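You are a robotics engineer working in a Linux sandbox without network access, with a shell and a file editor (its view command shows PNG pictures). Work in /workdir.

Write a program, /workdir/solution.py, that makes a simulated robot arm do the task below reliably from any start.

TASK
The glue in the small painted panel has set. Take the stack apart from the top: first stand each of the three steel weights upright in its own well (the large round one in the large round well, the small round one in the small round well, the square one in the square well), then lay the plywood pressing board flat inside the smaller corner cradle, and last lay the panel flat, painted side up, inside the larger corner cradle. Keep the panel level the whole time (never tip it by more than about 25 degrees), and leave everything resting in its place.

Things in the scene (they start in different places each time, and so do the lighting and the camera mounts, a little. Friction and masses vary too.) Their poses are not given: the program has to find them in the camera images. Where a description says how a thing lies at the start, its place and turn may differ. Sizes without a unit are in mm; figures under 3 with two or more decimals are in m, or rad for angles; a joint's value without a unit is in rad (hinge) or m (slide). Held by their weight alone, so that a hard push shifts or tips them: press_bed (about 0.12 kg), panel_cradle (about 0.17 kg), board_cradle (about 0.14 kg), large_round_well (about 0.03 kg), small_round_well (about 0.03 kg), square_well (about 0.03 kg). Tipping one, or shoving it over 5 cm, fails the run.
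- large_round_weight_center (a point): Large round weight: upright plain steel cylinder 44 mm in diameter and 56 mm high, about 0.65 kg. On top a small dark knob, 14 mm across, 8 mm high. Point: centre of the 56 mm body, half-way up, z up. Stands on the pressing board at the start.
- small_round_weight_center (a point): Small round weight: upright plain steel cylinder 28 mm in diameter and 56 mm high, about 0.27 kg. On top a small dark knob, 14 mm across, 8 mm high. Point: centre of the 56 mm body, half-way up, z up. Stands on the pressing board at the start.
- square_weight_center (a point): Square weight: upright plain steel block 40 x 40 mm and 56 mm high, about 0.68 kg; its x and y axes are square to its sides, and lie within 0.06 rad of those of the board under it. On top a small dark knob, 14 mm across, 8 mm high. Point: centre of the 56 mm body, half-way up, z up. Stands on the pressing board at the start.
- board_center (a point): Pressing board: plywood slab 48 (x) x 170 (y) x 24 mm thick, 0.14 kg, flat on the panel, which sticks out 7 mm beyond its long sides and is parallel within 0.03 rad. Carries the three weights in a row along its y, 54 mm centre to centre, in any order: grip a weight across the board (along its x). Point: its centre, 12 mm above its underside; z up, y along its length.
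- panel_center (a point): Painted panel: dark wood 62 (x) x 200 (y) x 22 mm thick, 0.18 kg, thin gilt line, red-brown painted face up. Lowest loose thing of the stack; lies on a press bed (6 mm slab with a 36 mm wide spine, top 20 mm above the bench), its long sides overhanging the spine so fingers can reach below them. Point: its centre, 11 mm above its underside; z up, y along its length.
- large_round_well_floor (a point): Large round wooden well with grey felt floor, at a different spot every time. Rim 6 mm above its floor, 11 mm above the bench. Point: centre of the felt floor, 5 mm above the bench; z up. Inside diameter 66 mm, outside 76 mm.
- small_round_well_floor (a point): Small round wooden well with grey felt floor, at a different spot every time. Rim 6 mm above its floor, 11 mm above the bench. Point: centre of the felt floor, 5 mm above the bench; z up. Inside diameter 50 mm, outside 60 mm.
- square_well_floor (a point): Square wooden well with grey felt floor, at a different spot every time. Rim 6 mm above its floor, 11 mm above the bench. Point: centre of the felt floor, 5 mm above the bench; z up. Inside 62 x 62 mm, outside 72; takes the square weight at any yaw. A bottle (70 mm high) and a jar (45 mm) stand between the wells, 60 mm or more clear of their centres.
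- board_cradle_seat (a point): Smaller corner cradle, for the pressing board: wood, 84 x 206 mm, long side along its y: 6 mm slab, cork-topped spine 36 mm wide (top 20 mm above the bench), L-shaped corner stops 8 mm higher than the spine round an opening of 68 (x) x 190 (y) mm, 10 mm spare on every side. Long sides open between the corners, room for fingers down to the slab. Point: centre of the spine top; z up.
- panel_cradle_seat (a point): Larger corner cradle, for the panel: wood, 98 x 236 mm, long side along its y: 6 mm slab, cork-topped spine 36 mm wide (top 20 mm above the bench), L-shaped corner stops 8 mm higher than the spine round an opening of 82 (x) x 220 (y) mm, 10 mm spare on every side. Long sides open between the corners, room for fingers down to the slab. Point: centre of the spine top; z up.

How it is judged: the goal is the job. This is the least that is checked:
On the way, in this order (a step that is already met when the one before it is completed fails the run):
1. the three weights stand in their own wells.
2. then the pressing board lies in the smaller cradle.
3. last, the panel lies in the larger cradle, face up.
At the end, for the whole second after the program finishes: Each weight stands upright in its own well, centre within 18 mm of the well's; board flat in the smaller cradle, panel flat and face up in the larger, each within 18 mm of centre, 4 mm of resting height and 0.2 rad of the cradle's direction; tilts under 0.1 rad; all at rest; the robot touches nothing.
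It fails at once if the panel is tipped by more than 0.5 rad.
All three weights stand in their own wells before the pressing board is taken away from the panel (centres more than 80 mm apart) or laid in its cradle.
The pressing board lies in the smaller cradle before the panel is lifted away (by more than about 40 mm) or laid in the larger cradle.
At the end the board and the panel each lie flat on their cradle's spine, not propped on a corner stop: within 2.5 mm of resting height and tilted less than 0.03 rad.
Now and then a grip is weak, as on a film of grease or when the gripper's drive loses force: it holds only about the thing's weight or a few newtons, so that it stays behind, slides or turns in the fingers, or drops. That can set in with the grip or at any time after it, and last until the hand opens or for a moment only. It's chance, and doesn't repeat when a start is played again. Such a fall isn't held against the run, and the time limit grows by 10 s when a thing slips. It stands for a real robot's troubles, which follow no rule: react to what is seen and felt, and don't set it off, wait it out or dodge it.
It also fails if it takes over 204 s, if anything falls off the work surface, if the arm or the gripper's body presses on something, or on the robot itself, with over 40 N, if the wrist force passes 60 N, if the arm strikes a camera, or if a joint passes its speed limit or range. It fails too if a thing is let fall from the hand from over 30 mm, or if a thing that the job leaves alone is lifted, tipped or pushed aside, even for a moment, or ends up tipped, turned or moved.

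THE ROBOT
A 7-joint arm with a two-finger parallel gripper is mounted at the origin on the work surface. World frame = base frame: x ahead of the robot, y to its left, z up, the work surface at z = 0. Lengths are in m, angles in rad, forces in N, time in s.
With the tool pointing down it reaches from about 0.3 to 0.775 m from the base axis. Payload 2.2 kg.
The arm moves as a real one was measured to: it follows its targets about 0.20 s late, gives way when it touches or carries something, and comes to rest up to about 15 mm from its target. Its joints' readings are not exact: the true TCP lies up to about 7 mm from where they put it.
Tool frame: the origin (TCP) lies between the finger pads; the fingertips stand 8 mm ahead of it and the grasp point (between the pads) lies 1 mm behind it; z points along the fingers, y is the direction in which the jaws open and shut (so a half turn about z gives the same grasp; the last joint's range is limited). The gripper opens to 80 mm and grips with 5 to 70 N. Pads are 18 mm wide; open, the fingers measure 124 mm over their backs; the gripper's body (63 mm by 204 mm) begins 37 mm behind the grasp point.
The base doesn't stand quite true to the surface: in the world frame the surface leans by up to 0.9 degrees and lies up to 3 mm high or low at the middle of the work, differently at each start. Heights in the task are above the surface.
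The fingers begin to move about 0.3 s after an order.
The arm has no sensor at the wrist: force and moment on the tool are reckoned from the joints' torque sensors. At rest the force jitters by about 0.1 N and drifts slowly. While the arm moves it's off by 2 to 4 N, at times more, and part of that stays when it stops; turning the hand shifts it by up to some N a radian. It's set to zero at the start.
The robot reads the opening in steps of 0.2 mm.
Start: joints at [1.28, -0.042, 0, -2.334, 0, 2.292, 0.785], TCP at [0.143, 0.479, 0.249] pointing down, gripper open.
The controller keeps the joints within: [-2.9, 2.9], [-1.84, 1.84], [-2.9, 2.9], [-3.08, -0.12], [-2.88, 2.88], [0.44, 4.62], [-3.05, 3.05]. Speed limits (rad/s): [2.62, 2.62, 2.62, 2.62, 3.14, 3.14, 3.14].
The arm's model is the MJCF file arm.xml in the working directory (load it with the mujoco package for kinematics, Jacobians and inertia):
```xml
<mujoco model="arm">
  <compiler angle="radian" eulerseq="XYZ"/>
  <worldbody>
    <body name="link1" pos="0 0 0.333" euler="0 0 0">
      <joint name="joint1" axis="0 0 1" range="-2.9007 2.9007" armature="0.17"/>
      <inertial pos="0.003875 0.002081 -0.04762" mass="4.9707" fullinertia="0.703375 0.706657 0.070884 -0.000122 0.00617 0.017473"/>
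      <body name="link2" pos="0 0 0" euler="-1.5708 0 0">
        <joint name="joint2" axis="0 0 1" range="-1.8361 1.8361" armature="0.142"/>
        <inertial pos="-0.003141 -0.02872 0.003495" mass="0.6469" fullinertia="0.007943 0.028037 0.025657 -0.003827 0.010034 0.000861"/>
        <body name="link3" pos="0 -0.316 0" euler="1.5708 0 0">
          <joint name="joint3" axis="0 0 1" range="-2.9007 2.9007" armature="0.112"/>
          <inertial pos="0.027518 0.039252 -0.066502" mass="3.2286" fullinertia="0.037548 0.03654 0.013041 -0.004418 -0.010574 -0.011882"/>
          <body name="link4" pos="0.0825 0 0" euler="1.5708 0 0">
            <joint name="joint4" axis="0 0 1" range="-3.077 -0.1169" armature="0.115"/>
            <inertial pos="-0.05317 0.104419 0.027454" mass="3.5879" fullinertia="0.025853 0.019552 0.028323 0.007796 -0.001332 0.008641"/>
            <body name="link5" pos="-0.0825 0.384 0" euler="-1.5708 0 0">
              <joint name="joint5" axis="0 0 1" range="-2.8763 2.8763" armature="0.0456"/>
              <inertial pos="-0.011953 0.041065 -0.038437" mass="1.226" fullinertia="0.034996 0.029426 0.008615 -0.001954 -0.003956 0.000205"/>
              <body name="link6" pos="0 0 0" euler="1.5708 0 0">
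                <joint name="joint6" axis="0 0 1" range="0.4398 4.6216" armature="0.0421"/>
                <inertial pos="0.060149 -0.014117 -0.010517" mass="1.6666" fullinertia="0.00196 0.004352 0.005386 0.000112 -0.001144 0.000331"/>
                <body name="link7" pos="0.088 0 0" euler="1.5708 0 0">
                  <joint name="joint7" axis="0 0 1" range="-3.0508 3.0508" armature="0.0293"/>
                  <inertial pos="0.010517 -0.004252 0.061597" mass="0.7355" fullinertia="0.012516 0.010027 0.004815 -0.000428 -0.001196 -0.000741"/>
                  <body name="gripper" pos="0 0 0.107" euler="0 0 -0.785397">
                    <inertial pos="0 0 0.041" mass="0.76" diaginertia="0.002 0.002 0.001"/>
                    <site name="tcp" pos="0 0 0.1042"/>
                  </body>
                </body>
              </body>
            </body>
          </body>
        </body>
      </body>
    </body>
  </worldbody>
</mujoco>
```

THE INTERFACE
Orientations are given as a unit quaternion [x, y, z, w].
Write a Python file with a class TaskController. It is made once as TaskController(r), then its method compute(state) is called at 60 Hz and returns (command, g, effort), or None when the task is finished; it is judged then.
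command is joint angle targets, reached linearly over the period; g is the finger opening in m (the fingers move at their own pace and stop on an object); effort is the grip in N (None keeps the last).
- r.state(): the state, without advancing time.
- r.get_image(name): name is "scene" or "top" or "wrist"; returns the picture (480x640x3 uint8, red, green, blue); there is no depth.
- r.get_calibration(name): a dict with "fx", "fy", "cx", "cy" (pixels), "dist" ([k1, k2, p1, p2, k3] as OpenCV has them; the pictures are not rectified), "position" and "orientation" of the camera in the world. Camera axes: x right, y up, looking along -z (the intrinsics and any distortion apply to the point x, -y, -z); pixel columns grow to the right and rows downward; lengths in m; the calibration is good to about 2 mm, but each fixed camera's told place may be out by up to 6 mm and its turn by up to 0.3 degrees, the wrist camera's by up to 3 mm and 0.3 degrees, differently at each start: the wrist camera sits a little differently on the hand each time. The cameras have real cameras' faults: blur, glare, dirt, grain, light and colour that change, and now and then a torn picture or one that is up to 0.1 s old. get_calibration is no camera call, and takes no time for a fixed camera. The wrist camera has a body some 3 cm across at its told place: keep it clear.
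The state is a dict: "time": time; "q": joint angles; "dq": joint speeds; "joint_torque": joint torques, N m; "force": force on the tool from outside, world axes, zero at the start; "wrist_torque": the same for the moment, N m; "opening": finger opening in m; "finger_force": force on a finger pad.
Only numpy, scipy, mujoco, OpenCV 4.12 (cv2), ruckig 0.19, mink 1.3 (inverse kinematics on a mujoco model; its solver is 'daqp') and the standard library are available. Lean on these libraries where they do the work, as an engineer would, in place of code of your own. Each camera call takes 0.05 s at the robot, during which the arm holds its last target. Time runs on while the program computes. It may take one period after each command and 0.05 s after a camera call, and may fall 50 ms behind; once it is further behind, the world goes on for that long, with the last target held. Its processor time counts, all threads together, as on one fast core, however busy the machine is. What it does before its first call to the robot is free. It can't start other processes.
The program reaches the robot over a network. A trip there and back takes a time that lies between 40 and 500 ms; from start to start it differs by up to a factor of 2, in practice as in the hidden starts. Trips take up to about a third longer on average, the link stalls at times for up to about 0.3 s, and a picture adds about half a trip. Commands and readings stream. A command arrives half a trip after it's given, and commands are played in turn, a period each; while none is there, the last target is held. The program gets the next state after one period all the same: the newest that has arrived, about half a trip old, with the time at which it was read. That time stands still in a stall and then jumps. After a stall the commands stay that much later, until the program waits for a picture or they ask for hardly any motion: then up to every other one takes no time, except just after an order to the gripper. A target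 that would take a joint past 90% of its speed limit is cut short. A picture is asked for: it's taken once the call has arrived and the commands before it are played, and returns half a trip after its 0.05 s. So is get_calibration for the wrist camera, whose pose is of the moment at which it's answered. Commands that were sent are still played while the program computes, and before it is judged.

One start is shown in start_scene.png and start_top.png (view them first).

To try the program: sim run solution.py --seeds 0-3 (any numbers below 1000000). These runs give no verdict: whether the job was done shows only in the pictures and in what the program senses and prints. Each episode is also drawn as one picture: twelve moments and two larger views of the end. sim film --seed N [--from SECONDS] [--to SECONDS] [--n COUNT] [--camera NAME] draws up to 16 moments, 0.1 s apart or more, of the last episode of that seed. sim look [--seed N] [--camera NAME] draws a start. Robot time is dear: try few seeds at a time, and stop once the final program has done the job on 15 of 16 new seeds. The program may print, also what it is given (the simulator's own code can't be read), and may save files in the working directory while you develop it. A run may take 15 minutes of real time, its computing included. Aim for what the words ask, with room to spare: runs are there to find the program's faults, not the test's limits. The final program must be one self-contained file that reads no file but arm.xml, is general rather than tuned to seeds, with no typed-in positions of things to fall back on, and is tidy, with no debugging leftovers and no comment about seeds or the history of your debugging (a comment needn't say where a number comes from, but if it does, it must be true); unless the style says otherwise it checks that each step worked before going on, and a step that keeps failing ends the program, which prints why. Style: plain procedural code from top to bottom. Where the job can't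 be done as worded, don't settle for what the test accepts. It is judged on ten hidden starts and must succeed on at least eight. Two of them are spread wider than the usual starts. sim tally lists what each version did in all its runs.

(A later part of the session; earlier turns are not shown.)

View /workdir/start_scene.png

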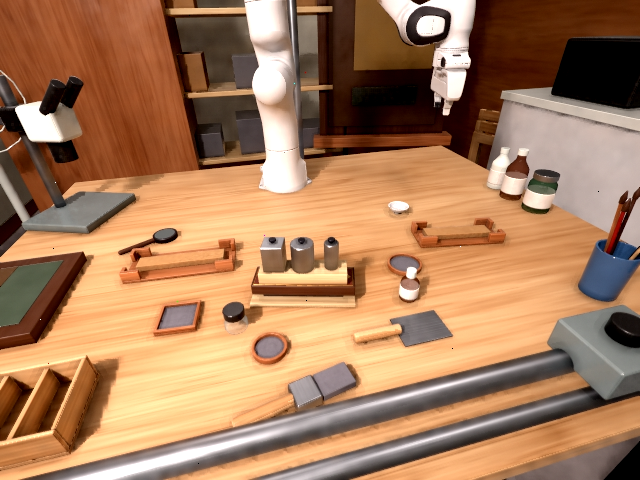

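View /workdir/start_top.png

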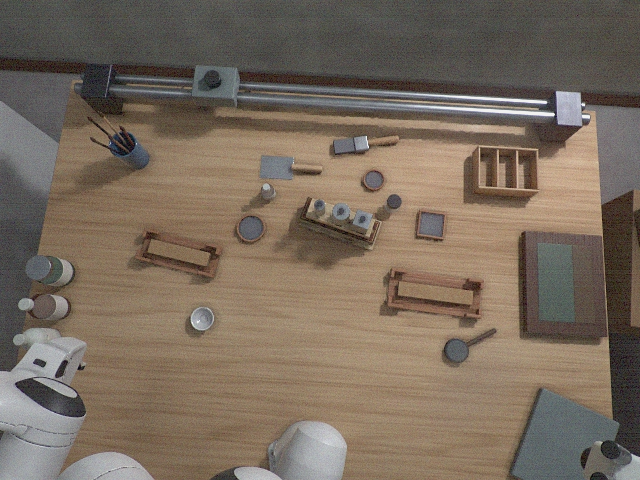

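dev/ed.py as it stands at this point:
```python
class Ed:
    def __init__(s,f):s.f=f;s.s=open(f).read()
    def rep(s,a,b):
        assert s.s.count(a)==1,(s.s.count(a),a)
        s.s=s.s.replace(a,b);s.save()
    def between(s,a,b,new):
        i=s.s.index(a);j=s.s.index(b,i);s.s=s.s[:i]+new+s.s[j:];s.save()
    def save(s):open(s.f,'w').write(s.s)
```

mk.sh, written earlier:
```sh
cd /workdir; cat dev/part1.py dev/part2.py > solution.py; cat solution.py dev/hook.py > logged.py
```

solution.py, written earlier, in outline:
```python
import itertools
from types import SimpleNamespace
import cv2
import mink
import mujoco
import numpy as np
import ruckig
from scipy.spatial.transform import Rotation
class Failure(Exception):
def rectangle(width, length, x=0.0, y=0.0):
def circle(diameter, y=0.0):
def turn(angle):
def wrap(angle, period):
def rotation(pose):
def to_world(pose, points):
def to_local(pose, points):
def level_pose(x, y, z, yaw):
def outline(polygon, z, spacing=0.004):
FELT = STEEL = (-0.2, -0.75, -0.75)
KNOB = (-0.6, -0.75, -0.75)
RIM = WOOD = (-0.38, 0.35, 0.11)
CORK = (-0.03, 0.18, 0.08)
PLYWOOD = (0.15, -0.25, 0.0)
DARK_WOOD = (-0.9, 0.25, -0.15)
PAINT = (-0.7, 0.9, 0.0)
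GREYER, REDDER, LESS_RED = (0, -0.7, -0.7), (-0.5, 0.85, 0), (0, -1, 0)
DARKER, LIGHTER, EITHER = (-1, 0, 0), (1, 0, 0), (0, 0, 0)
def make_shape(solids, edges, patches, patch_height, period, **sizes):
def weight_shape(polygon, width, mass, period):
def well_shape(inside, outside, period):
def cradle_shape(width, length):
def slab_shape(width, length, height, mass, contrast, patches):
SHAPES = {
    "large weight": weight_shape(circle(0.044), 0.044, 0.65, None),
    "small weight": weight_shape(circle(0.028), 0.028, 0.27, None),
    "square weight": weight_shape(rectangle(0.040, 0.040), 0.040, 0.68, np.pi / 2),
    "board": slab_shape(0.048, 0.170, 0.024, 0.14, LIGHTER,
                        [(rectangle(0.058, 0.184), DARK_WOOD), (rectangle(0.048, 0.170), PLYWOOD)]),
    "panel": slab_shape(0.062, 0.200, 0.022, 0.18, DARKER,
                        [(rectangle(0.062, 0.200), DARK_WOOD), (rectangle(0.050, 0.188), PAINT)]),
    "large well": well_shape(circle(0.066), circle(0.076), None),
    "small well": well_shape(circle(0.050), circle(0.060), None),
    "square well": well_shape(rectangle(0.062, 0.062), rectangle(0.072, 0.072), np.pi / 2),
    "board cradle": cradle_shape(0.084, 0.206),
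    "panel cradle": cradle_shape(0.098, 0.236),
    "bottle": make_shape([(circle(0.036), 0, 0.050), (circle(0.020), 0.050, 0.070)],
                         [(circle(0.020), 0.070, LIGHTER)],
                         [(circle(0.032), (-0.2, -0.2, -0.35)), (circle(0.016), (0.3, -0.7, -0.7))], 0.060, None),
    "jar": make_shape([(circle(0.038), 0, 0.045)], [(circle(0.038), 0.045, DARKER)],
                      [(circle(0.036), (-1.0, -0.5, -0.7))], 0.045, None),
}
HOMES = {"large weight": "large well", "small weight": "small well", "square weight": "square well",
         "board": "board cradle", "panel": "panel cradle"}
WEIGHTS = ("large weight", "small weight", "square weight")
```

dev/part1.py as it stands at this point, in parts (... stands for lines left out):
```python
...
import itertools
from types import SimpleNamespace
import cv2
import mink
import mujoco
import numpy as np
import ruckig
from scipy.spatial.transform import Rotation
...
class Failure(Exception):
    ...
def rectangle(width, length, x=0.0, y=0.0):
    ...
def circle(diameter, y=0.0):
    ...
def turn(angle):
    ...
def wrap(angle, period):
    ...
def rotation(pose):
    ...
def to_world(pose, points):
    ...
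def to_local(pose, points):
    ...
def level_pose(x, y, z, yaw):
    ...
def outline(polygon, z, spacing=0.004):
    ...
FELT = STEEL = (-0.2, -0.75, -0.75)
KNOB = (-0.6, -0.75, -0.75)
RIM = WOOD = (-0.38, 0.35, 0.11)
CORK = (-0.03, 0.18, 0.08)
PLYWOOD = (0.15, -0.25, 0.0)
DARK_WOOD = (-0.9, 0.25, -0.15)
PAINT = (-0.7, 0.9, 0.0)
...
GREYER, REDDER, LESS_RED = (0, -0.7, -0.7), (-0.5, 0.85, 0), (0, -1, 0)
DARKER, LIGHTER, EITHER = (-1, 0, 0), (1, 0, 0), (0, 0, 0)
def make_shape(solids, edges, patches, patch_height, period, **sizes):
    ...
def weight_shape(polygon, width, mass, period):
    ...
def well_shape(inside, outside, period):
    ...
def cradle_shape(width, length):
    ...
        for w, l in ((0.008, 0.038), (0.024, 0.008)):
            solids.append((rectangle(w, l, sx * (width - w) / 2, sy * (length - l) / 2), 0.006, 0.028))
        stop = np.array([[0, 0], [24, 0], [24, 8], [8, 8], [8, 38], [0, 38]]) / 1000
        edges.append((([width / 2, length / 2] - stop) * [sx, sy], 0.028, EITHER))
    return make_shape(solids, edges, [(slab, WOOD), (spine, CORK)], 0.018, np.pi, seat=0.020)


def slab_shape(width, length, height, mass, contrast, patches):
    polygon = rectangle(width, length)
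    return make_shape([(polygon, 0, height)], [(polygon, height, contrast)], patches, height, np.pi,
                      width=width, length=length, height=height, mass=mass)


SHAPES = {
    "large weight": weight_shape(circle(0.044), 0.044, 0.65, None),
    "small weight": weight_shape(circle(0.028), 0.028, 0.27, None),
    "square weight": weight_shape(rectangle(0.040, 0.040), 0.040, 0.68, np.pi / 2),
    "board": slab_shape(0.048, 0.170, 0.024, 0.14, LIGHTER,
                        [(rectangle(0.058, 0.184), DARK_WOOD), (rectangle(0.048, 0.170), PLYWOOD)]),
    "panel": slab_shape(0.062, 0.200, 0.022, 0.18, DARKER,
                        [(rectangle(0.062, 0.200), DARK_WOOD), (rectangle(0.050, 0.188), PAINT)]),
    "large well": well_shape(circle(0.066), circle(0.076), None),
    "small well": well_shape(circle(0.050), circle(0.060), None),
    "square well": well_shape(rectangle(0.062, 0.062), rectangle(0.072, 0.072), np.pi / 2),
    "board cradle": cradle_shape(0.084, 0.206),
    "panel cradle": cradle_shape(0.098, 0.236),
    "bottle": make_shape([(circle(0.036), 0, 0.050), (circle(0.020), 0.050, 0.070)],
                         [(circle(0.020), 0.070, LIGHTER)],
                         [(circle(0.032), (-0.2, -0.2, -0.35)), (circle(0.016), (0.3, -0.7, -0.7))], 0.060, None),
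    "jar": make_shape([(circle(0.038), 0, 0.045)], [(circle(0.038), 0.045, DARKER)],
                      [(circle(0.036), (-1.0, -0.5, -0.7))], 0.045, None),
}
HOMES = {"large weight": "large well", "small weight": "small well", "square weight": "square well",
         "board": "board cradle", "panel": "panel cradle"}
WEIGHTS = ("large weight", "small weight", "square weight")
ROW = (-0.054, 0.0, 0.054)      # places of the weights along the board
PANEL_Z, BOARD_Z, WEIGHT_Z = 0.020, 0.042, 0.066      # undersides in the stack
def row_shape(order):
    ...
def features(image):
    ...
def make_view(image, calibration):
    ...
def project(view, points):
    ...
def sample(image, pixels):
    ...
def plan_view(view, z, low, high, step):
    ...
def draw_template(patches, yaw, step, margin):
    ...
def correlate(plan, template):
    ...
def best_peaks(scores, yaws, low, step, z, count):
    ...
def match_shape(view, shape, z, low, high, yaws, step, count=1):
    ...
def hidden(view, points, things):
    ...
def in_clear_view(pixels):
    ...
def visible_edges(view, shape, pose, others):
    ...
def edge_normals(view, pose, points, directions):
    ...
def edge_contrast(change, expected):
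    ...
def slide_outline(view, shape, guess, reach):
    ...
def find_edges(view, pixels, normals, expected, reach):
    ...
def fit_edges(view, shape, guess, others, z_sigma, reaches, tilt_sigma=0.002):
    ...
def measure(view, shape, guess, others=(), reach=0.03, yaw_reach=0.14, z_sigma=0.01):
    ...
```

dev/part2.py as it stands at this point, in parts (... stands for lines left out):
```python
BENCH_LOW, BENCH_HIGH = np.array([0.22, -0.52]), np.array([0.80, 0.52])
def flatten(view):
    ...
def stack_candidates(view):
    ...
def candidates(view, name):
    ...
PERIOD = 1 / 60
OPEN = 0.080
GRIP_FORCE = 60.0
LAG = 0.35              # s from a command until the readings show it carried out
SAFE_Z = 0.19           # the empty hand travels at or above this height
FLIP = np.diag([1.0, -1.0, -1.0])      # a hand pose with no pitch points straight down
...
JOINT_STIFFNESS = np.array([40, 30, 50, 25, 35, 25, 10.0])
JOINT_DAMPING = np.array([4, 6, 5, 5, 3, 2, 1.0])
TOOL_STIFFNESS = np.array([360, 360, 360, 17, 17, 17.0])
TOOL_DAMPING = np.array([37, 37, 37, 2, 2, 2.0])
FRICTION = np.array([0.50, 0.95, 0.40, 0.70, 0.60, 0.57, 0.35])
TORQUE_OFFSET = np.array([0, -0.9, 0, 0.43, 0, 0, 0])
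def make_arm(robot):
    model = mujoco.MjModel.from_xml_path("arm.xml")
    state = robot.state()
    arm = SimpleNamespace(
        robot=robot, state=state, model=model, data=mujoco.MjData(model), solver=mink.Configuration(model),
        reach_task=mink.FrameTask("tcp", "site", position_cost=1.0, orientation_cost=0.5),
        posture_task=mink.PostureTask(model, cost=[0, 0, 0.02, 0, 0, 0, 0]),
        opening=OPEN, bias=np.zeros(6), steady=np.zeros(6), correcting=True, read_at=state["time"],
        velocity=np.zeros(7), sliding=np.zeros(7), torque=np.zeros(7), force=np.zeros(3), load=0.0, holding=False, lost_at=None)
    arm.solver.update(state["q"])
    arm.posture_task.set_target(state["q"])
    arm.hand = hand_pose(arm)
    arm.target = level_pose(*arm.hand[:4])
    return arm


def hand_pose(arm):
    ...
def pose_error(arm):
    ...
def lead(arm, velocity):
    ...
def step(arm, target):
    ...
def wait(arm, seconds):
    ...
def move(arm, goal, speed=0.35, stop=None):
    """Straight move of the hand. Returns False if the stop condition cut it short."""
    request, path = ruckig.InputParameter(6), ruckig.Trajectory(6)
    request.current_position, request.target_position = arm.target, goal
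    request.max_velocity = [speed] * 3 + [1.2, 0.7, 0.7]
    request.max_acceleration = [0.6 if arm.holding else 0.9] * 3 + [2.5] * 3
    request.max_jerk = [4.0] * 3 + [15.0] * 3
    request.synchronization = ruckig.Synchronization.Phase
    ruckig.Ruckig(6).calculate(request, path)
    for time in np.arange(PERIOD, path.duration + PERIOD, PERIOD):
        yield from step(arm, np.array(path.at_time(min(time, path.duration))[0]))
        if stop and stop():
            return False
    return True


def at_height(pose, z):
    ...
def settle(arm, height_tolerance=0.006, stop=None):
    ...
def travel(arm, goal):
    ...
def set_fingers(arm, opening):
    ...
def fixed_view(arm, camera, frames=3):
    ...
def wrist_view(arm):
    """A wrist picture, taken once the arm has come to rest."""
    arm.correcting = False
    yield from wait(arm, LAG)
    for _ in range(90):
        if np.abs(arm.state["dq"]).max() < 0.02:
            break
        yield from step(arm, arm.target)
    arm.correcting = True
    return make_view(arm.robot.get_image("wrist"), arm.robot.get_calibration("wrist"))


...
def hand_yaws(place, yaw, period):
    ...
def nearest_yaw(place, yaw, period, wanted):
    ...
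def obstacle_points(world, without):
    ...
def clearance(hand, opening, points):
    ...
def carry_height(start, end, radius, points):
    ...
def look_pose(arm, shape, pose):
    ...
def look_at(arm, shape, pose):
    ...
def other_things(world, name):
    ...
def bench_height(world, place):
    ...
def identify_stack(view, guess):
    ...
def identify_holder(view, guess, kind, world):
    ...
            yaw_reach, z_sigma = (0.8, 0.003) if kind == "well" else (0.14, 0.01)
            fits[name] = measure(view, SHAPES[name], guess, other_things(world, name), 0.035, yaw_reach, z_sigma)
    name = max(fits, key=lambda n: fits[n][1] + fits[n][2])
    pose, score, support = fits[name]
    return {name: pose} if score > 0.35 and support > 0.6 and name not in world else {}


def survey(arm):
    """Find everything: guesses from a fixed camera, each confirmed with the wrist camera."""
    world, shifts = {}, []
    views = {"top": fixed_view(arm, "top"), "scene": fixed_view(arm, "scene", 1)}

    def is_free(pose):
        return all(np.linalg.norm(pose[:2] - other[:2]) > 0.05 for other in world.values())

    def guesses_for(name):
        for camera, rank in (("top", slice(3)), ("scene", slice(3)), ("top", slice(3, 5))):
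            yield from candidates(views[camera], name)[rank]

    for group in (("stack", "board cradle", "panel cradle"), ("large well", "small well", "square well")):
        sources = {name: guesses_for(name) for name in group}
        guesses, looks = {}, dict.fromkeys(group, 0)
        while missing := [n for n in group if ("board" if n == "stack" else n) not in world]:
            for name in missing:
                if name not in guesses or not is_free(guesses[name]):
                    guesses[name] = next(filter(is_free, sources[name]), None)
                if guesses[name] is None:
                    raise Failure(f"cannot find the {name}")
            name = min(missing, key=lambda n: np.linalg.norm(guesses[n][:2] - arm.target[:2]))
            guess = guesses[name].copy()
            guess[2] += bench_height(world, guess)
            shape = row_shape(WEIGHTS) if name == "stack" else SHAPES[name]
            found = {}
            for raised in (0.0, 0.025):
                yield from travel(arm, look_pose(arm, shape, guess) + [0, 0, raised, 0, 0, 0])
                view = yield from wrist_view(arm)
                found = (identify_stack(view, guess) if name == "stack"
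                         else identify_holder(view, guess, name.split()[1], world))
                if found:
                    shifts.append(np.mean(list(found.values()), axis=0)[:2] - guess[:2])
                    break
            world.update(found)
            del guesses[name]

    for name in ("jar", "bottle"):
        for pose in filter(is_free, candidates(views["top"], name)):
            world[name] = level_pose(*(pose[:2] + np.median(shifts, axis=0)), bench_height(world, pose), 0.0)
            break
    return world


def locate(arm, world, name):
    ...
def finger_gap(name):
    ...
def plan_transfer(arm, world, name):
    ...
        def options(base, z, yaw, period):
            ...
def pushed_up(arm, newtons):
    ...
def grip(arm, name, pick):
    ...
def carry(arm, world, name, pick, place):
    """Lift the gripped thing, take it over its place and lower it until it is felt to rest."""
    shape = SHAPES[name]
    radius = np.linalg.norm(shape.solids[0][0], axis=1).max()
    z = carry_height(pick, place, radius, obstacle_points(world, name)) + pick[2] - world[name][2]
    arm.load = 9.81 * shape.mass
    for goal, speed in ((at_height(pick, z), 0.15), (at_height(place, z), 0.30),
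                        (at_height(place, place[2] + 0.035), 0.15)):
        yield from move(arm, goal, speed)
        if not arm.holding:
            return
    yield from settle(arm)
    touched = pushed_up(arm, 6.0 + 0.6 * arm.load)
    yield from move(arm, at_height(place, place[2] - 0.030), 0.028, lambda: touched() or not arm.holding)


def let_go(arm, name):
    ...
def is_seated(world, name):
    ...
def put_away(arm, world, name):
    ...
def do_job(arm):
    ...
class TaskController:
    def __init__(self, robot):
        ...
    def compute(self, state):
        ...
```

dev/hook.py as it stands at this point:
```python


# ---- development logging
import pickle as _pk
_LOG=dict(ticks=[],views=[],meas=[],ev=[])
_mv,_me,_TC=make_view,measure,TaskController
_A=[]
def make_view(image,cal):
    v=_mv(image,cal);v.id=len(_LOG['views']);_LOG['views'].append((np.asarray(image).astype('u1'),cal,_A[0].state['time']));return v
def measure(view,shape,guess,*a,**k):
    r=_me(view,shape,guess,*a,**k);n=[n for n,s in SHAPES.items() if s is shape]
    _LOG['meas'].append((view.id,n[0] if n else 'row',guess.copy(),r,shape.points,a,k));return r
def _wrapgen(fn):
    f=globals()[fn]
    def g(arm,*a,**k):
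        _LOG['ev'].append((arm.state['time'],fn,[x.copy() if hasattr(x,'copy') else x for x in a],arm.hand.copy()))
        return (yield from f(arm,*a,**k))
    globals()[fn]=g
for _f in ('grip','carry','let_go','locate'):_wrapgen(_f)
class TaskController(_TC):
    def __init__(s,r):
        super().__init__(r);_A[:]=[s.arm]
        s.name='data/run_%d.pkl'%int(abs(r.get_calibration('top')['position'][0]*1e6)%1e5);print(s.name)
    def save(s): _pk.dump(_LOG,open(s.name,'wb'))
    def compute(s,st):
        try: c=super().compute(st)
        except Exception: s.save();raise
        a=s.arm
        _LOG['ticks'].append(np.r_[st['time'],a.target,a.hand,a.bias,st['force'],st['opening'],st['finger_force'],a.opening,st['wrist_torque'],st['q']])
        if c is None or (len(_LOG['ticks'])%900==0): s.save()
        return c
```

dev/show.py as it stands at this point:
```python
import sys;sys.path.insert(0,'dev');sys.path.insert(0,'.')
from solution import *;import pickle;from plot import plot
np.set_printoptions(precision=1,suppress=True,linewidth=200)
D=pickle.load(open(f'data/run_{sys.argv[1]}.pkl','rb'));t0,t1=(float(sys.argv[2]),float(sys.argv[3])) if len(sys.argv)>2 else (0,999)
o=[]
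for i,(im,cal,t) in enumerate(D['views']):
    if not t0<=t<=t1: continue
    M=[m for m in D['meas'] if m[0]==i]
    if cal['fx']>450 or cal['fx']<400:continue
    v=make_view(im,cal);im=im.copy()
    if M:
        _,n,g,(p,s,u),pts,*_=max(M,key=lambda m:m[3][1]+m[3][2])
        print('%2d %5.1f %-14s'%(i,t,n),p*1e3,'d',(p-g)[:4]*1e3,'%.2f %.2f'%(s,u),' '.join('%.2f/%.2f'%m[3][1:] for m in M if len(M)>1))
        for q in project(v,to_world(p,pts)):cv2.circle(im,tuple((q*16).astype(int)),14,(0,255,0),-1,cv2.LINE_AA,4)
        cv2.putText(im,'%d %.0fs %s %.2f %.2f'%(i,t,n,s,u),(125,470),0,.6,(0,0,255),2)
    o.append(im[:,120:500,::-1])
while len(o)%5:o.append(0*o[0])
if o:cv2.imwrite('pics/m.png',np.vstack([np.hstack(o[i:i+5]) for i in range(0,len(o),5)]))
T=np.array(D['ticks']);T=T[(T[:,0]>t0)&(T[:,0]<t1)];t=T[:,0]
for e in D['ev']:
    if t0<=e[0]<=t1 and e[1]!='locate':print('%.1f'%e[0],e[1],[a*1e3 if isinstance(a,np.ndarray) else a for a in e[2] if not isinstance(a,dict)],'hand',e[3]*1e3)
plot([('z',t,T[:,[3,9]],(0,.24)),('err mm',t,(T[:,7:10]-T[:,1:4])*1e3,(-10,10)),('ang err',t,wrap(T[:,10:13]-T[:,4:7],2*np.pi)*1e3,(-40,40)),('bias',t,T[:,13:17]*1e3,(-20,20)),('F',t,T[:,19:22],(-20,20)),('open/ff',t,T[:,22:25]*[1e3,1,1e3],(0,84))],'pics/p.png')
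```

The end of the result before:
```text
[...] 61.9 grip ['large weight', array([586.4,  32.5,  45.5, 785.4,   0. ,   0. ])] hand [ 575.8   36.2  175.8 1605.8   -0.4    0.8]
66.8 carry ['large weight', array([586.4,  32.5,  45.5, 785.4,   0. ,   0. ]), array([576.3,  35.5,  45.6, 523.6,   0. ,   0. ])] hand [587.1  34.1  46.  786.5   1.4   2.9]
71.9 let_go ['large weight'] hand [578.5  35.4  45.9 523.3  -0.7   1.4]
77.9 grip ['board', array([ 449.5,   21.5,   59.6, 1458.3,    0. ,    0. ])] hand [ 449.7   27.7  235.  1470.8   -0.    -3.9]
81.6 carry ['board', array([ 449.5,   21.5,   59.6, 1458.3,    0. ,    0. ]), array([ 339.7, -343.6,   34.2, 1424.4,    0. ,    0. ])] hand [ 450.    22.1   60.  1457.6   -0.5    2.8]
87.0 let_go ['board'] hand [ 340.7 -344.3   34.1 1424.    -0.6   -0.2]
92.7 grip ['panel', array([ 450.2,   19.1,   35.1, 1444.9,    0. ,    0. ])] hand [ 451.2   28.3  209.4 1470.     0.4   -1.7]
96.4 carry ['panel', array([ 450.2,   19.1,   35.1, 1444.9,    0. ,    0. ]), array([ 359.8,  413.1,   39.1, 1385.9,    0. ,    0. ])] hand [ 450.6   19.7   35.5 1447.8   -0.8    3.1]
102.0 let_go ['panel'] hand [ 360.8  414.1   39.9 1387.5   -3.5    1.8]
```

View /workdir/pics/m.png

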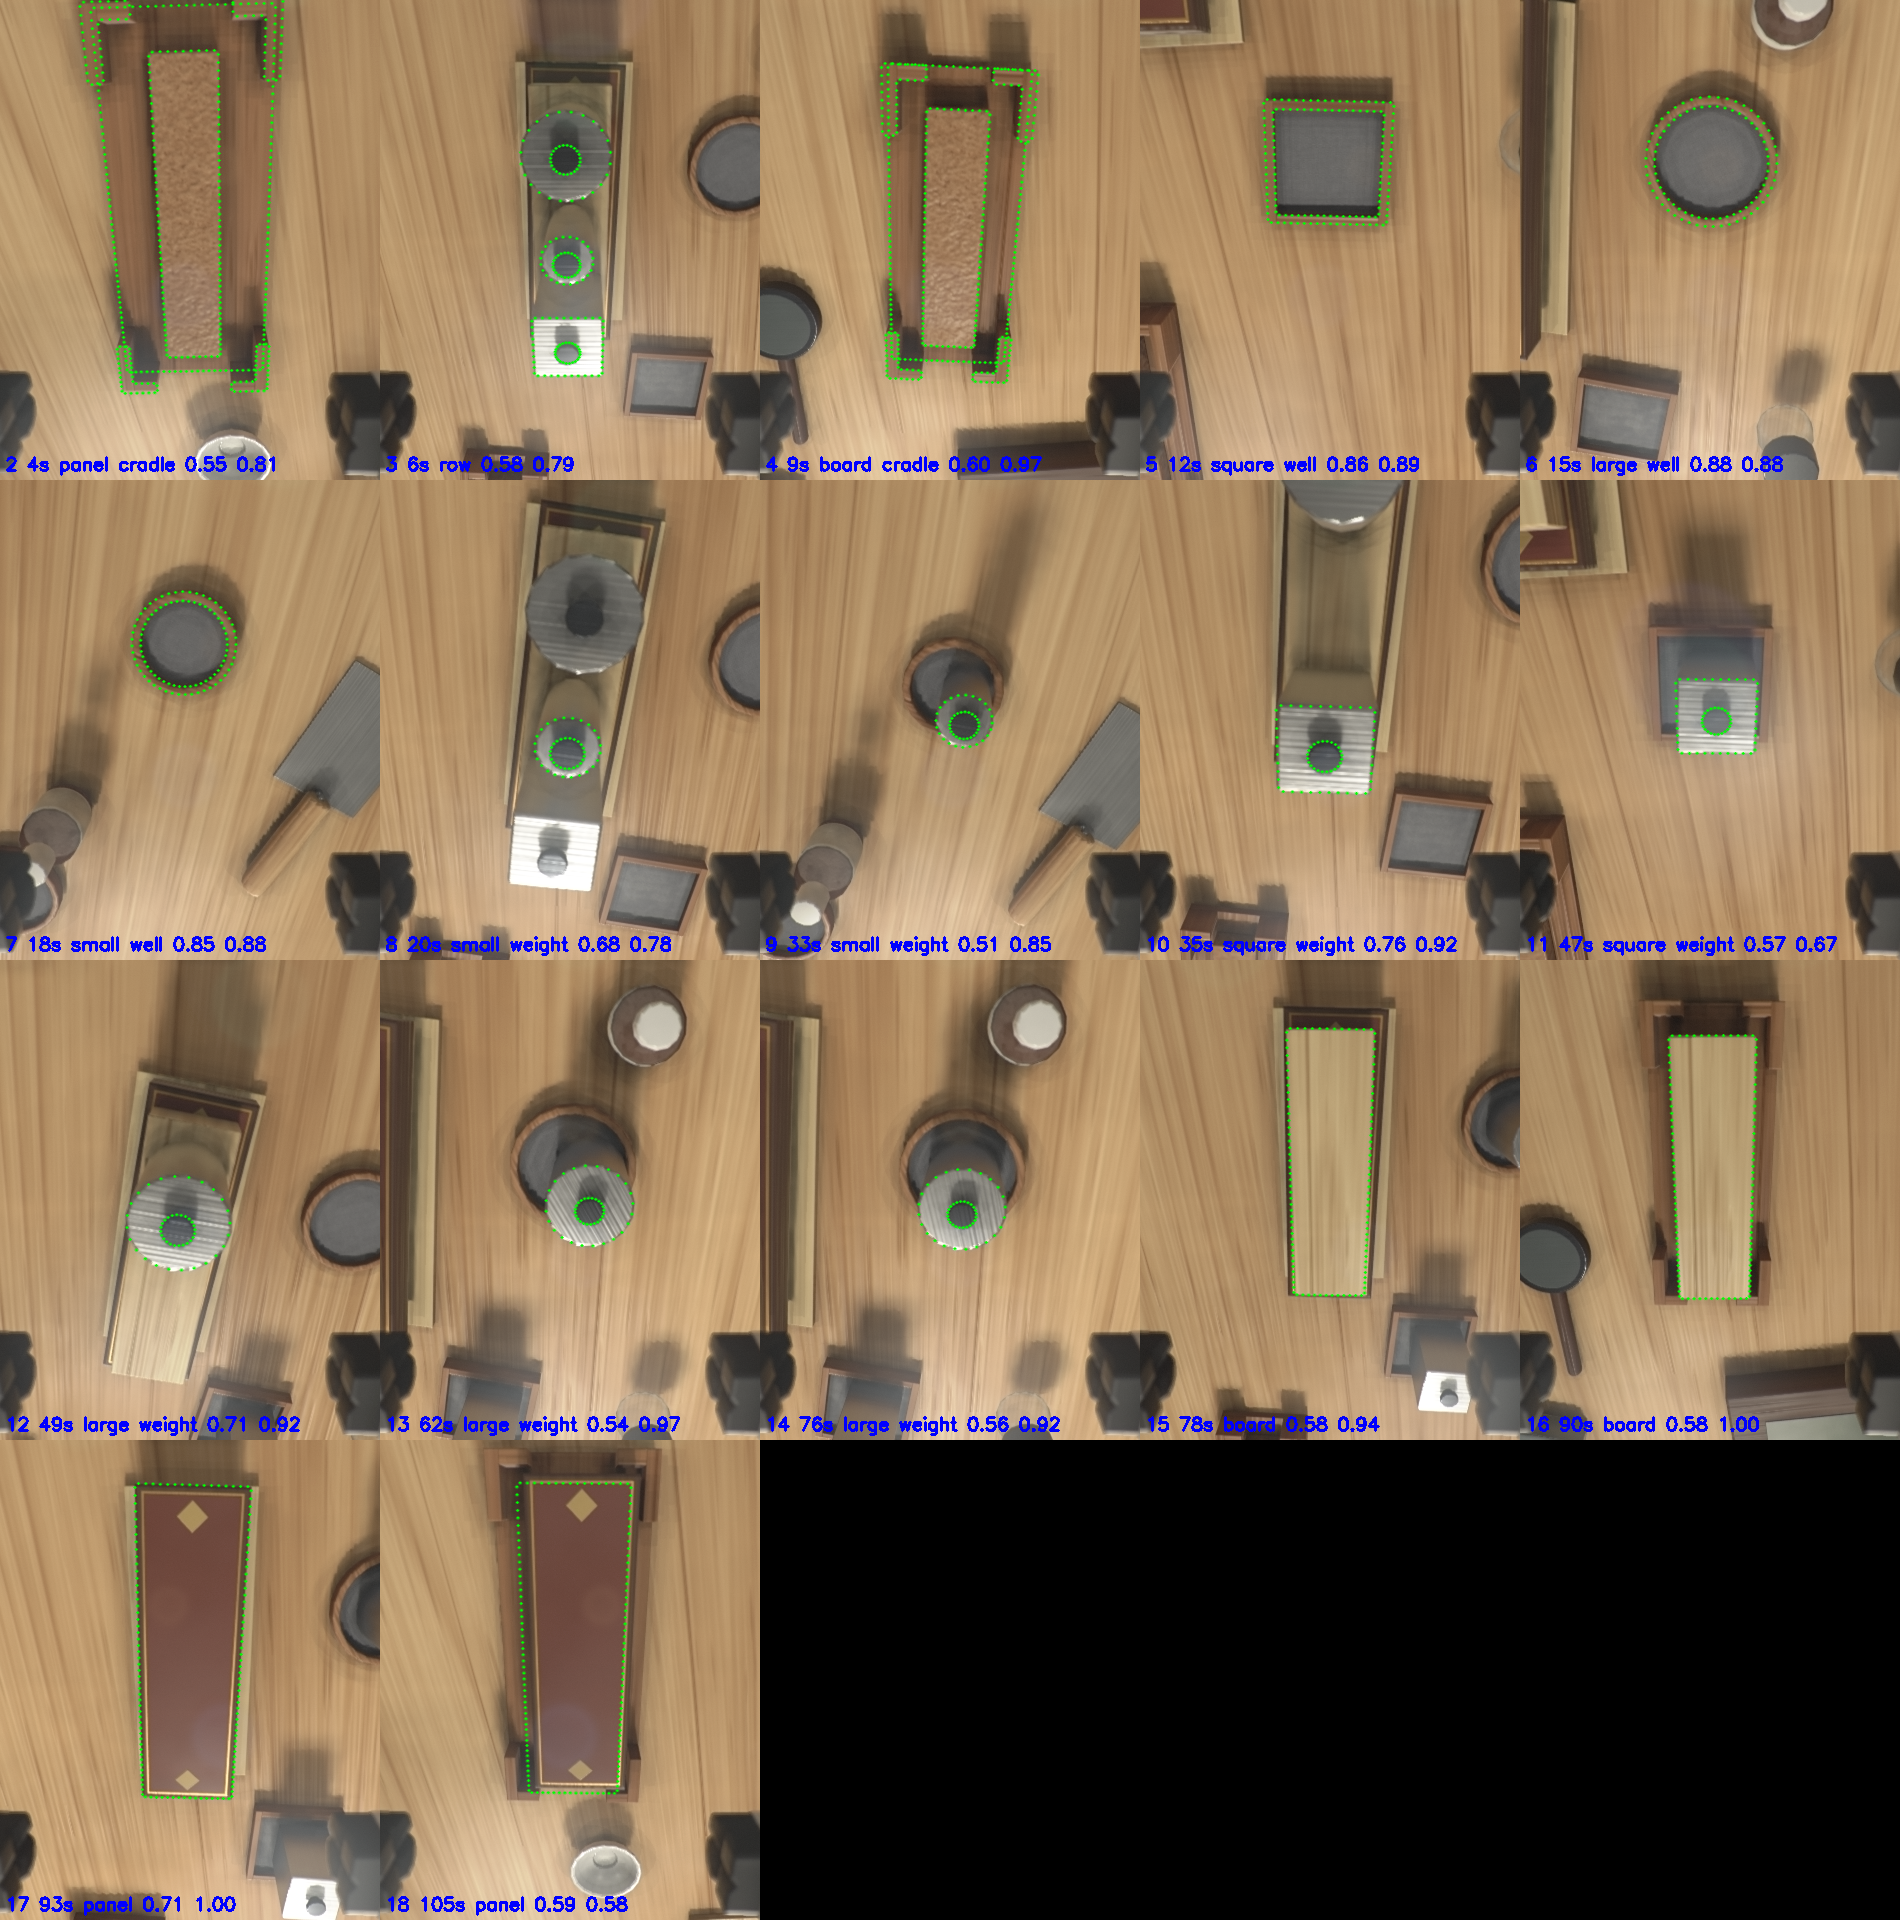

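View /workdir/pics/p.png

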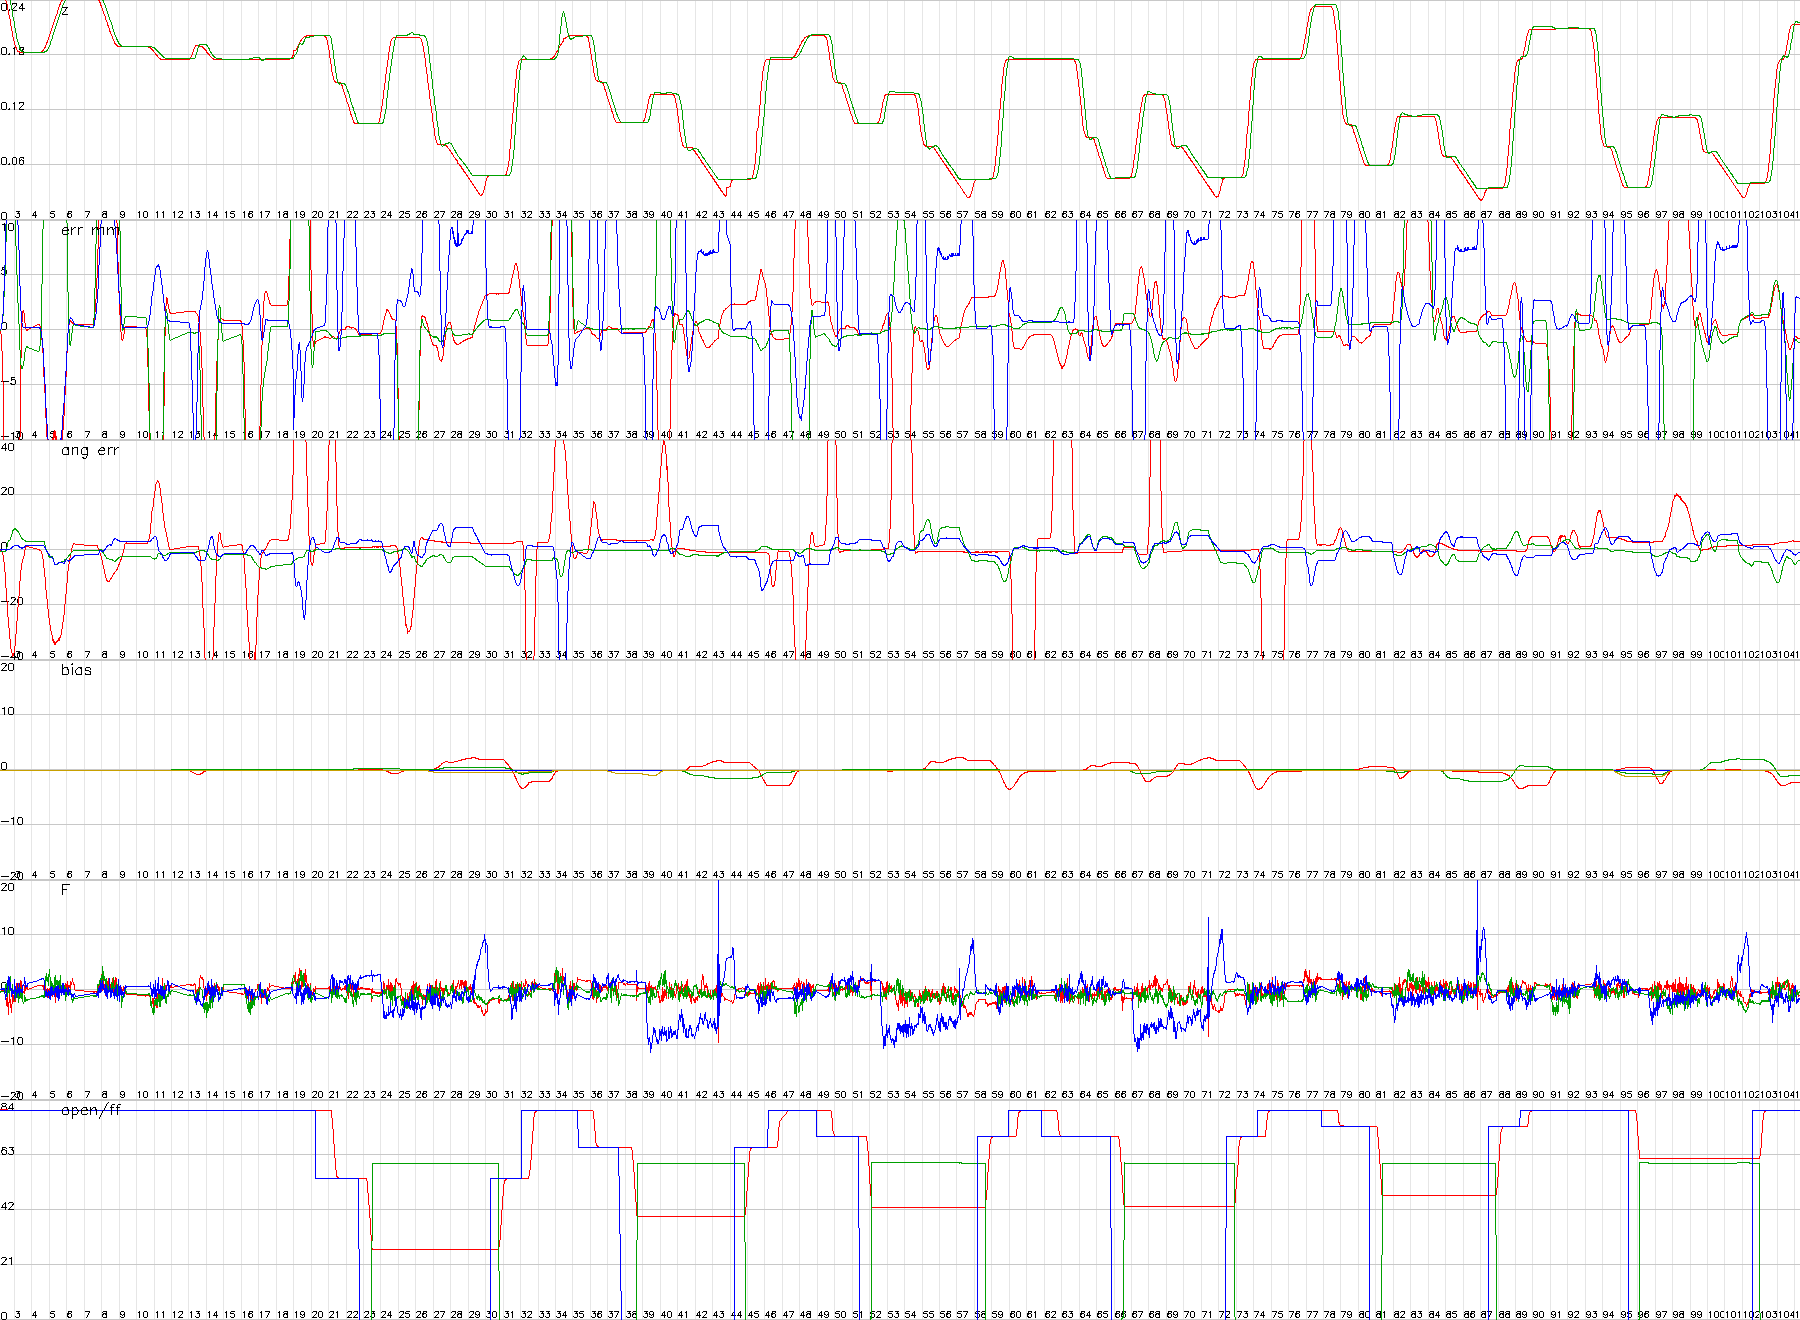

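```bash
cd /workdir; cat > dev/a5.py <<'E'
import sys;sys.path.insert(0,'.')
from solution import *;import pickle
np.set_printoptions(precision=2,suppress=True,linewidth=200)
D=pickle.load(open('data/run_72316.pkl','rb'));im,cal,t=D['views'][17];v=make_view(im,cal);p=[m for m in D['meas'] if m[0]==17][0][3][0]
X,Y=np.meshgrid(np.arange(-.04,.04,.0001),np.arange(-.11,.11,.0001))
I=cv2.remap(im,project(v,to_world(p,np.dstack([X,Y,0*X+.022]))).astype('f4'),None,cv2.INTER_CUBIC)
g=I[...,1].astype(float);a=g[500:1700].mean(0);b=g[:,200:300].mean(1)
from scipy.signal import find_peaks
for s,o in((a,-40),(b,-110)):
    k=find_peaks(abs(np.gradient(s)),height=1,distance=6)[0];print(k/10+o,np.gradient(s)[k])
E
python dev/a5.py
```

```text
[-31.1 -29.5 -27.6 -26.4  26.3  27.6  29.7  31.1  36.7  37.8] [-9.09  1.4   7.69 -9.04  8.38 -9.21 -1.34  8.87 -1.58 -1.69]
[-100.8 -100.   -97.5  -95.3  -94.3   95.    96.4   98.4   99.9] [-1.66 -3.88  9.77 -9.02 -1.66  5.55 -5.1  -1.52  2.7 ]
```

```bash
cd /workdir; python - <<'E'
import sys;sys.path.insert(0,'dev')
from ed import Ed
e=Ed('dev/part1.py')
e.between("def slab_shape","SHAPES = {",'''def slab_shape(width, length, height, mass, contrast, patches, lines=()):
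    polygon = rectangle(width, length)
    edges = [(line, height, sense) for line, sense in ((polygon, contrast), *lines)]
    return make_shape([(polygon, 0, height)], edges, patches, height, np.pi,
                      width=width, length=length, height=height, mass=mass)


GILT_LINE = ((rectangle(0.0554, 0.1930), LIGHTER), (rectangle(0.0526, 0.1904), DARKER))
''')
e.rep("(rectangle(0.050, 0.188), PAINT)]),","(rectangle(0.050, 0.188), PAINT)], GILT_LINE),")
e=Ed('dev/part2.py')
e.rep('''    return make_view(arm.robot.get_image("wrist"), arm.robot.get_calibration("wrist"))
''','''    view = make_view(arm.robot.get_image("wrist"), arm.robot.get_calibration("wrist"))
    view.position[:2] += turn(arm.hand[3]) @ arm.camera_shift
    return view
''')
e.rep("holding=False, lost_at=None)","holding=False, lost_at=None,\n        camera_shift=np.zeros(2))")
e.rep('''    request.max_velocity = [speed] * 3 + [1.2, 0.7, 0.7]
''','''    # Near full stretch the elbow has to turn fast for little travel.
    stretch = max(np.linalg.norm(goal[:2]), np.linalg.norm(arm.target[:2]))
    request.max_velocity = [min(speed, np.interp(stretch, [0.62, 0.77], [0.35, 0.16]))] * 3 + [1.3, 0.7, 0.7]
''')
e.rep('''def survey(arm):''','''def calibrate_camera(arm, world, name):
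    """Find where the wrist camera really sits by measuring a cradle again with the hand turned."""
    first, first_yaw = world[name], arm.hand[3]
    for angle in (-1.7, -1.2):
        yield from move(arm, np.r_[arm.target[:3], first_yaw + angle, 0, 0])
        view = yield from wrist_view(arm)
        second, _, support = measure(view, SHAPES[name], first, reach=0.015, yaw_reach=0.0, z_sigma=0.002)
        shift = np.linalg.solve(turn(first_yaw) - turn(arm.hand[3]), second[:2] - first[:2])
        if support > 0.6 and np.linalg.norm(shift) < 0.010:
            arm.camera_shift = shift
            first[:2] += turn(first_yaw) @ shift
            return True
    return False


def survey(arm):''')
e.rep("    world, shifts = {}, []\n","    world, shifts, calibrated = {}, [], False\n")
e.rep('''            del guesses[name]
''','''            del guesses[name]
            if found and "cradle" in name and not calibrated:
                calibrated = yield from calibrate_camera(arm, world, *found)
''')
e.rep("guesses, looks = {}, dict.fromkeys(group, 0)","guesses = {}")
e.rep('''    touched = pushed_up(arm, 6.0 + 0.6 * arm.load)
    yield from move(arm, at_height(place, place[2] - 0.030), 0.028, lambda: touched() or not arm.holding)
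''','''    touched = pushed_up(arm, 5.0 + 0.5 * arm.load)
    for _ in range(4):
        yield from move(arm, at_height(place, place[2] - 0.030), 0.022, lambda: touched() or not arm.holding)
        yield from wait(arm, 0.25)
        if touched() or not arm.holding:
            break
''')
e=Ed('dev/hook.py')
e.rep("_LOG['meas'].append(","_LOG.setdefault('pos',{})[view.id]=view.position.copy();_LOG['meas'].append(")
e.rep("if c is None or","if c is None:print('camera shift',np.round(a.camera_shift*1e3,1))\n        if c is None or")
e=Ed('dev/show.py');e.rep("im=im.copy()","im=im.copy();v.position=D.get('pos',{}).get(i,v.position)")
E
cat > dev/summ.py <<'E'
import sys;sys.path.insert(0,'.')
from solution import *;import pickle,glob,os
np.set_printoptions(precision=1,suppress=True,linewidth=200)
for f in sys.argv[1:]:
    D=pickle.load(open(f'data/run_{f}.pkl','rb'));T=np.array(D['ticks']);print('==',f);line=''
    for i in sorted({m[0] for m in D['meas']}):
        M=[m for m in D['meas'] if m[0]==i];_,n,g,(p,s,u),*_=max(M,key=lambda m:m[3][1]+m[3][2])
        line+=' | %s %s %.2f/%.2f'%(''.join(w[:2] for w in n.split()),' '.join('%.0f'%x for x in (p-g)[:3]*1e3),s,u)
    print(line)
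    c=[e for e in D['ev'] if e[1] in('carry','let_go')]
    print('  contact',[(b[3]-a[2][3])[:3]*1e3 for a,b in zip(c,c[1:]) if a[1]=='carry'])
E
sh dev/mk.sh; sim run logged.py --seeds 0-1 | tee dev/out.txt;  sim run logged.py --seeds 3-6 | tee -a dev/out.txt; python dev/summ.py $(grep -o 'run_[0-9]*' dev/out.txt | cut -c5-)
```

```text
seed 0: ran (109.26 s, 5.66 s of it while the program computed)
  peaks (forces smoothed over 0.04 s; joint_speed as a share of its limit): {'wrist_N': 9.71, 'joint_speed': 0.42}
  printed:
    data/run_81943.pkl
     42.5 s: the large weight rests in the large well
     60.1 s: the small weight rests in the small well
     75.4 s: the square weight rests in the square well
     90.8 s: the board rests in the board cradle
    107.4 s: the panel rests in the panel cradle
    done
    camera shift [1.4 0.7]
seed 1: ran (104.04 s, 5.59 s of it while the program computed)
  peaks (forces smoothed over 0.04 s; joint_speed as a share of its limit): {'wrist_N': 9.4, 'joint_speed': 0.54}
  printed:
    data/run_79337.pkl
     37.6 s: the small weight rests in the small well
     54.0 s: the large weight rests in the large well
     69.1 s: the square weight rests in the square well
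     84.9 s: the board rests in the board cradle
    102.2 s: the panel rests in the panel cradle
    done
    camera shift [ 1.  -1.7]
seed 0 drawn, picture: /workdir/pics/film_25_0.png
seed 1 drawn, picture: /workdir/pics/film_25_1.png
2 run
seed 3: ran (101.57 s, 5.97 s of it while the program computed)
  peaks (forces smoothed over 0.04 s; joint_speed as a share of its limit): {'wrist_N': 8.56, 'joint_speed': 0.55}
  printed:
    data/run_70333.pkl
     36.6 s: the square weight rests in the square well
     53.3 s: the small weight rests in the small well
     68.4 s: the large weight rests in the large well
     83.2 s: the board rests in the board cradle
     99.8 s: the panel rests in the panel cradle
    done
    camera shift [ 0.1 -0.2]
seed 4: ran (100.87 s, 6.91 s of it while the program computed)
  peaks (forces smoothed over 0.04 s; joint_speed as a share of its limit): {'wrist_N': 10.96, 'joint_speed': 0.56}
  printed:
    data/run_76015.pkl
     38.0 s: the square weight rests in the square well
     53.5 s: the large weight rests in the large well
     67.9 s: the small weight rests in the small well
     83.4 s: the board rests in the board cradle
     99.0 s: the panel rests in the panel cradle
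    done
    camera shift [ 0.7 -0.1]
seed 5: ran (111.35 s, 7.77 s of it while the program computed)
  peaks (forces smoothed over 0.04 s; joint_speed as a share of its limit): {'wrist_N': 9.98, 'joint_speed': 0.59}
  printed:
    data/run_74415.pkl
     42.1 s: the small weight rests in the small well
     60.0 s: the large weight rests in the large well
     76.0 s: the square weight rests in the square well
     92.5 s: the board rests in the board cradle
    109.4 s: the panel rests in the panel cradle
    done
    camera shift [-1.8  0.8]
seed 6: ran (45.61 s, 10.48 s of it while the program computed)
  peaks (forces smoothed over 0.04 s; joint_speed as a share of its limit): {'wrist_N': 1.99, 'joint_speed': 0.59}
  printed:
    data/run_14274.pkl
    stopped: cannot find the panel cradle
    camera shift [0.4 0.7]
seed 3 drawn, picture: /workdir/pics/film_29_3.png
seed 4 drawn, picture: /workdir/pics/film_29_4.png
seed 5 drawn, picture: /workdir/pics/film_29_5.png
seed 6 drawn, picture: /workdir/pics/film_29_6.png
4 run
== 81943
 | bocr -1 -13 8 0.73/0.85 | bocr -2 1 0 0.78/0.86 | pacr 3 -7 1 0.67/0.94 | ro -0 -9 -4 0.41/0.77 | sqwe -0 -8 -4 0.75/0.87 | smwe 3 -7 -3 0.72/0.80 | lawe 2 -4 -1 0.78/0.90 | lawe 0 1 -0 0.60/0.83 | lawe 6 0 0 0.48/0.95 | smwe 1 1 -2 0.43/0.76 | smwe 5 -1 -0 0.46/0.81 | sqwe 1 1 0 0.48/0.87 | sqwe 3 -3 -0 0.50/0.94 | bo -0 1 2 0.52/0.91 | bo 4 0 1 0.58/1.00 | pa 0 2 1 0.73/1.00 | pa 3 1 0 0.51/0.92
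  contact [array([2.4, 1.7, 3.5]), array([ 2.8, -0.3, -0.6]), array([ 2.3, -0.6,  0.9]), array([2. , 0.2, 2. ]), array([ 1.2,  0.4, -0.7])]
== 79337
 | ro 9 -10 6 0.78/0.84 | bocr 11 -14 6 0.62/0.85 | bocr 1 3 -1 0.64/0.94 | pacr 11 -21 1 0.70/0.96 | smwe 8 -16 -3 0.83/0.80 | lawe 13 -14 -5 0.85/0.86 | sqwe 13 -9 -2 0.87/0.88 | smwe -0 3 -2 0.70/0.65 | smwe 2 -2 -2 0.50/0.84 | lawe -0 2 -0 0.70/0.89 | lawe 3 -2 0 0.56/0.86 | sqwe 1 3 1 0.87/0.90 | sqwe 4 -1 -0 0.56/0.96 | bo 1 2 -0 0.63/0.94 | bo 1 -1 0 0.58/1.00 | pa 0 4 -1 0.83/0.99 | pa 1 -2 -1 0.52/0.96
  contact [array([ 2.4, -0.3, -0.3]), array([ 1.7, -0.2,  2.3]), array([2.7, 0.6, 1.9]), array([ 1.4, -0. ,  0.2]), array([ 1.5, -1. , -0.8])]
== 70333
 | ro 5 3 1 0.63/0.84 | bocr 7 -4 3 0.58/0.97 | bocr 0 0 -1 0.60/0.89 | pacr 3 -6 -1 0.60/0.91 | sqwe 5 -6 -1 0.85/0.89 | smwe 7 -1 -0 0.85/0.92 | lawe 7 1 -4 0.85/0.89 | sqwe -0 2 1 0.73/0.94 | sqwe 4 -3 0 0.48/0.96 | smwe 0 -0 -2 0.65/0.80 | smwe 2 -1 -2 0.46/0.95 | lawe -1 1 -0 0.65/0.91 | lawe 4 -2 0 0.48/0.74 | bo 2 1 2 0.57/0.93 | bo 2 -1 1 0.57/1.00 | pa 3 4 1 0.84/0.98 | pa 1 -3 0 0.48/0.88
  contact [array([ 2.3, -0.4,  4.1]), array([2. , 0.4, 1.6]), array([ 1.9,  0.8, 10. ]), array([1. , 0.2, 0.9]), array([ 1. , -0.7, -0.1])]
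== 76015
 | pacr 13 5 3 0.59/0.93 | pacr -0 1 0 0.68/0.90 | ro 9 -2 3 0.63/0.79 | bocr 9 -7 3 0.57/0.90 | sqwe 12 -7 -1 0.84/0.85 | smwe 12 -4 -2 0.83/0.79 | lawe 15 -2 -3 0.81/0.84 | sqwe -1 1 -0 0.64/0.92 | sqwe 2 -2 -0 0.53/0.90 | lawe -1 0 -1 0.75/0.84 | lawe 5 -0 -0 0.50/1.00 | smwe -1 3 -2 0.60/0.89 | smwe 3 -2 -2 0.49/0.76 | bo 0 -1 -1 0.64/0.96 | bo 1 -2 1 0.52/0.98 | pa 0 -2 -2 0.80/0.95 | pa 5 2 1 0.56/0.91
  contact [array([ 1.7, -0.3,  2.1]), array([2.4, 0.8, 3.1]), array([ 2.1, -0.2,  0.6]), array([ 0.9, -0.5,  1.8]), array([0.9, 0.6, 1.7])]
== 74415
 | bocr 8 5 5 0.68/0.90 | bocr 1 -3 2 0.72/0.81 | pacr 11 1 -3 0.60/0.93 | ro 7 -7 -5 0.56/0.85 | sqwe 8 -9 -4 0.81/0.78 | lawe 10 -7 -4 0.83/0.87 | smwe 7 -1 -1 0.85/0.83 | smwe -0 1 -2 0.52/0.78 | smwe 5 0 -2 0.47/0.86 | lawe -0 1 -2 0.42/0.97 | lawe 4 -2 -0 0.54/0.81 | sqwe 0 1 -1 0.54/0.91 | sqwe 2 -2 -0 0.53/0.90 | bo 0 1 2 0.47/0.79 | bo 6 3 1 0.51/0.82 | pa 1 5 -0 0.70/1.00 | pa 5 -0 -0 0.58/0.93
  contact [array([1.9, 0.9, 1.6]), array([ 2.5, -0.2,  0.4]), array([ 1.8, -0.7, -0.6]), array([1.6, 1.5, 3.5]), array([1.3, 0.1, 5.7])]
== 14274
 | bocr 11 2 9 0.64/0.95 | bocr -1 -0 1 0.70/0.92 | ro 6 -2 1 0.61/0.79 | pacr 15 -20 -8 0.33/0.07 | pacr 8 21 9 0.46/0.07 | pacr 19 -19 -6 0.32/0.00 | pacr 20 -19 -5 0.47/0.10 | pacr 3 -14 10 0.29/0.16 | pacr 5 1 7 0.43/0.09 | pacr -17 -19 -3 0.32/0.00 | pacr -16 -4 0 0.29/0.00 | pacr -19 6 -3 0.31/0.00 | pacr -20 39 -1 0.30/0.00 | pacr 11 -32 9 0.36/0.05 | pacr 13 38 3 0.48/0.00 | pacr -4 20 12 0.20/0.16 | bocr -54 35 11 0.32/0.26
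  contact []
```

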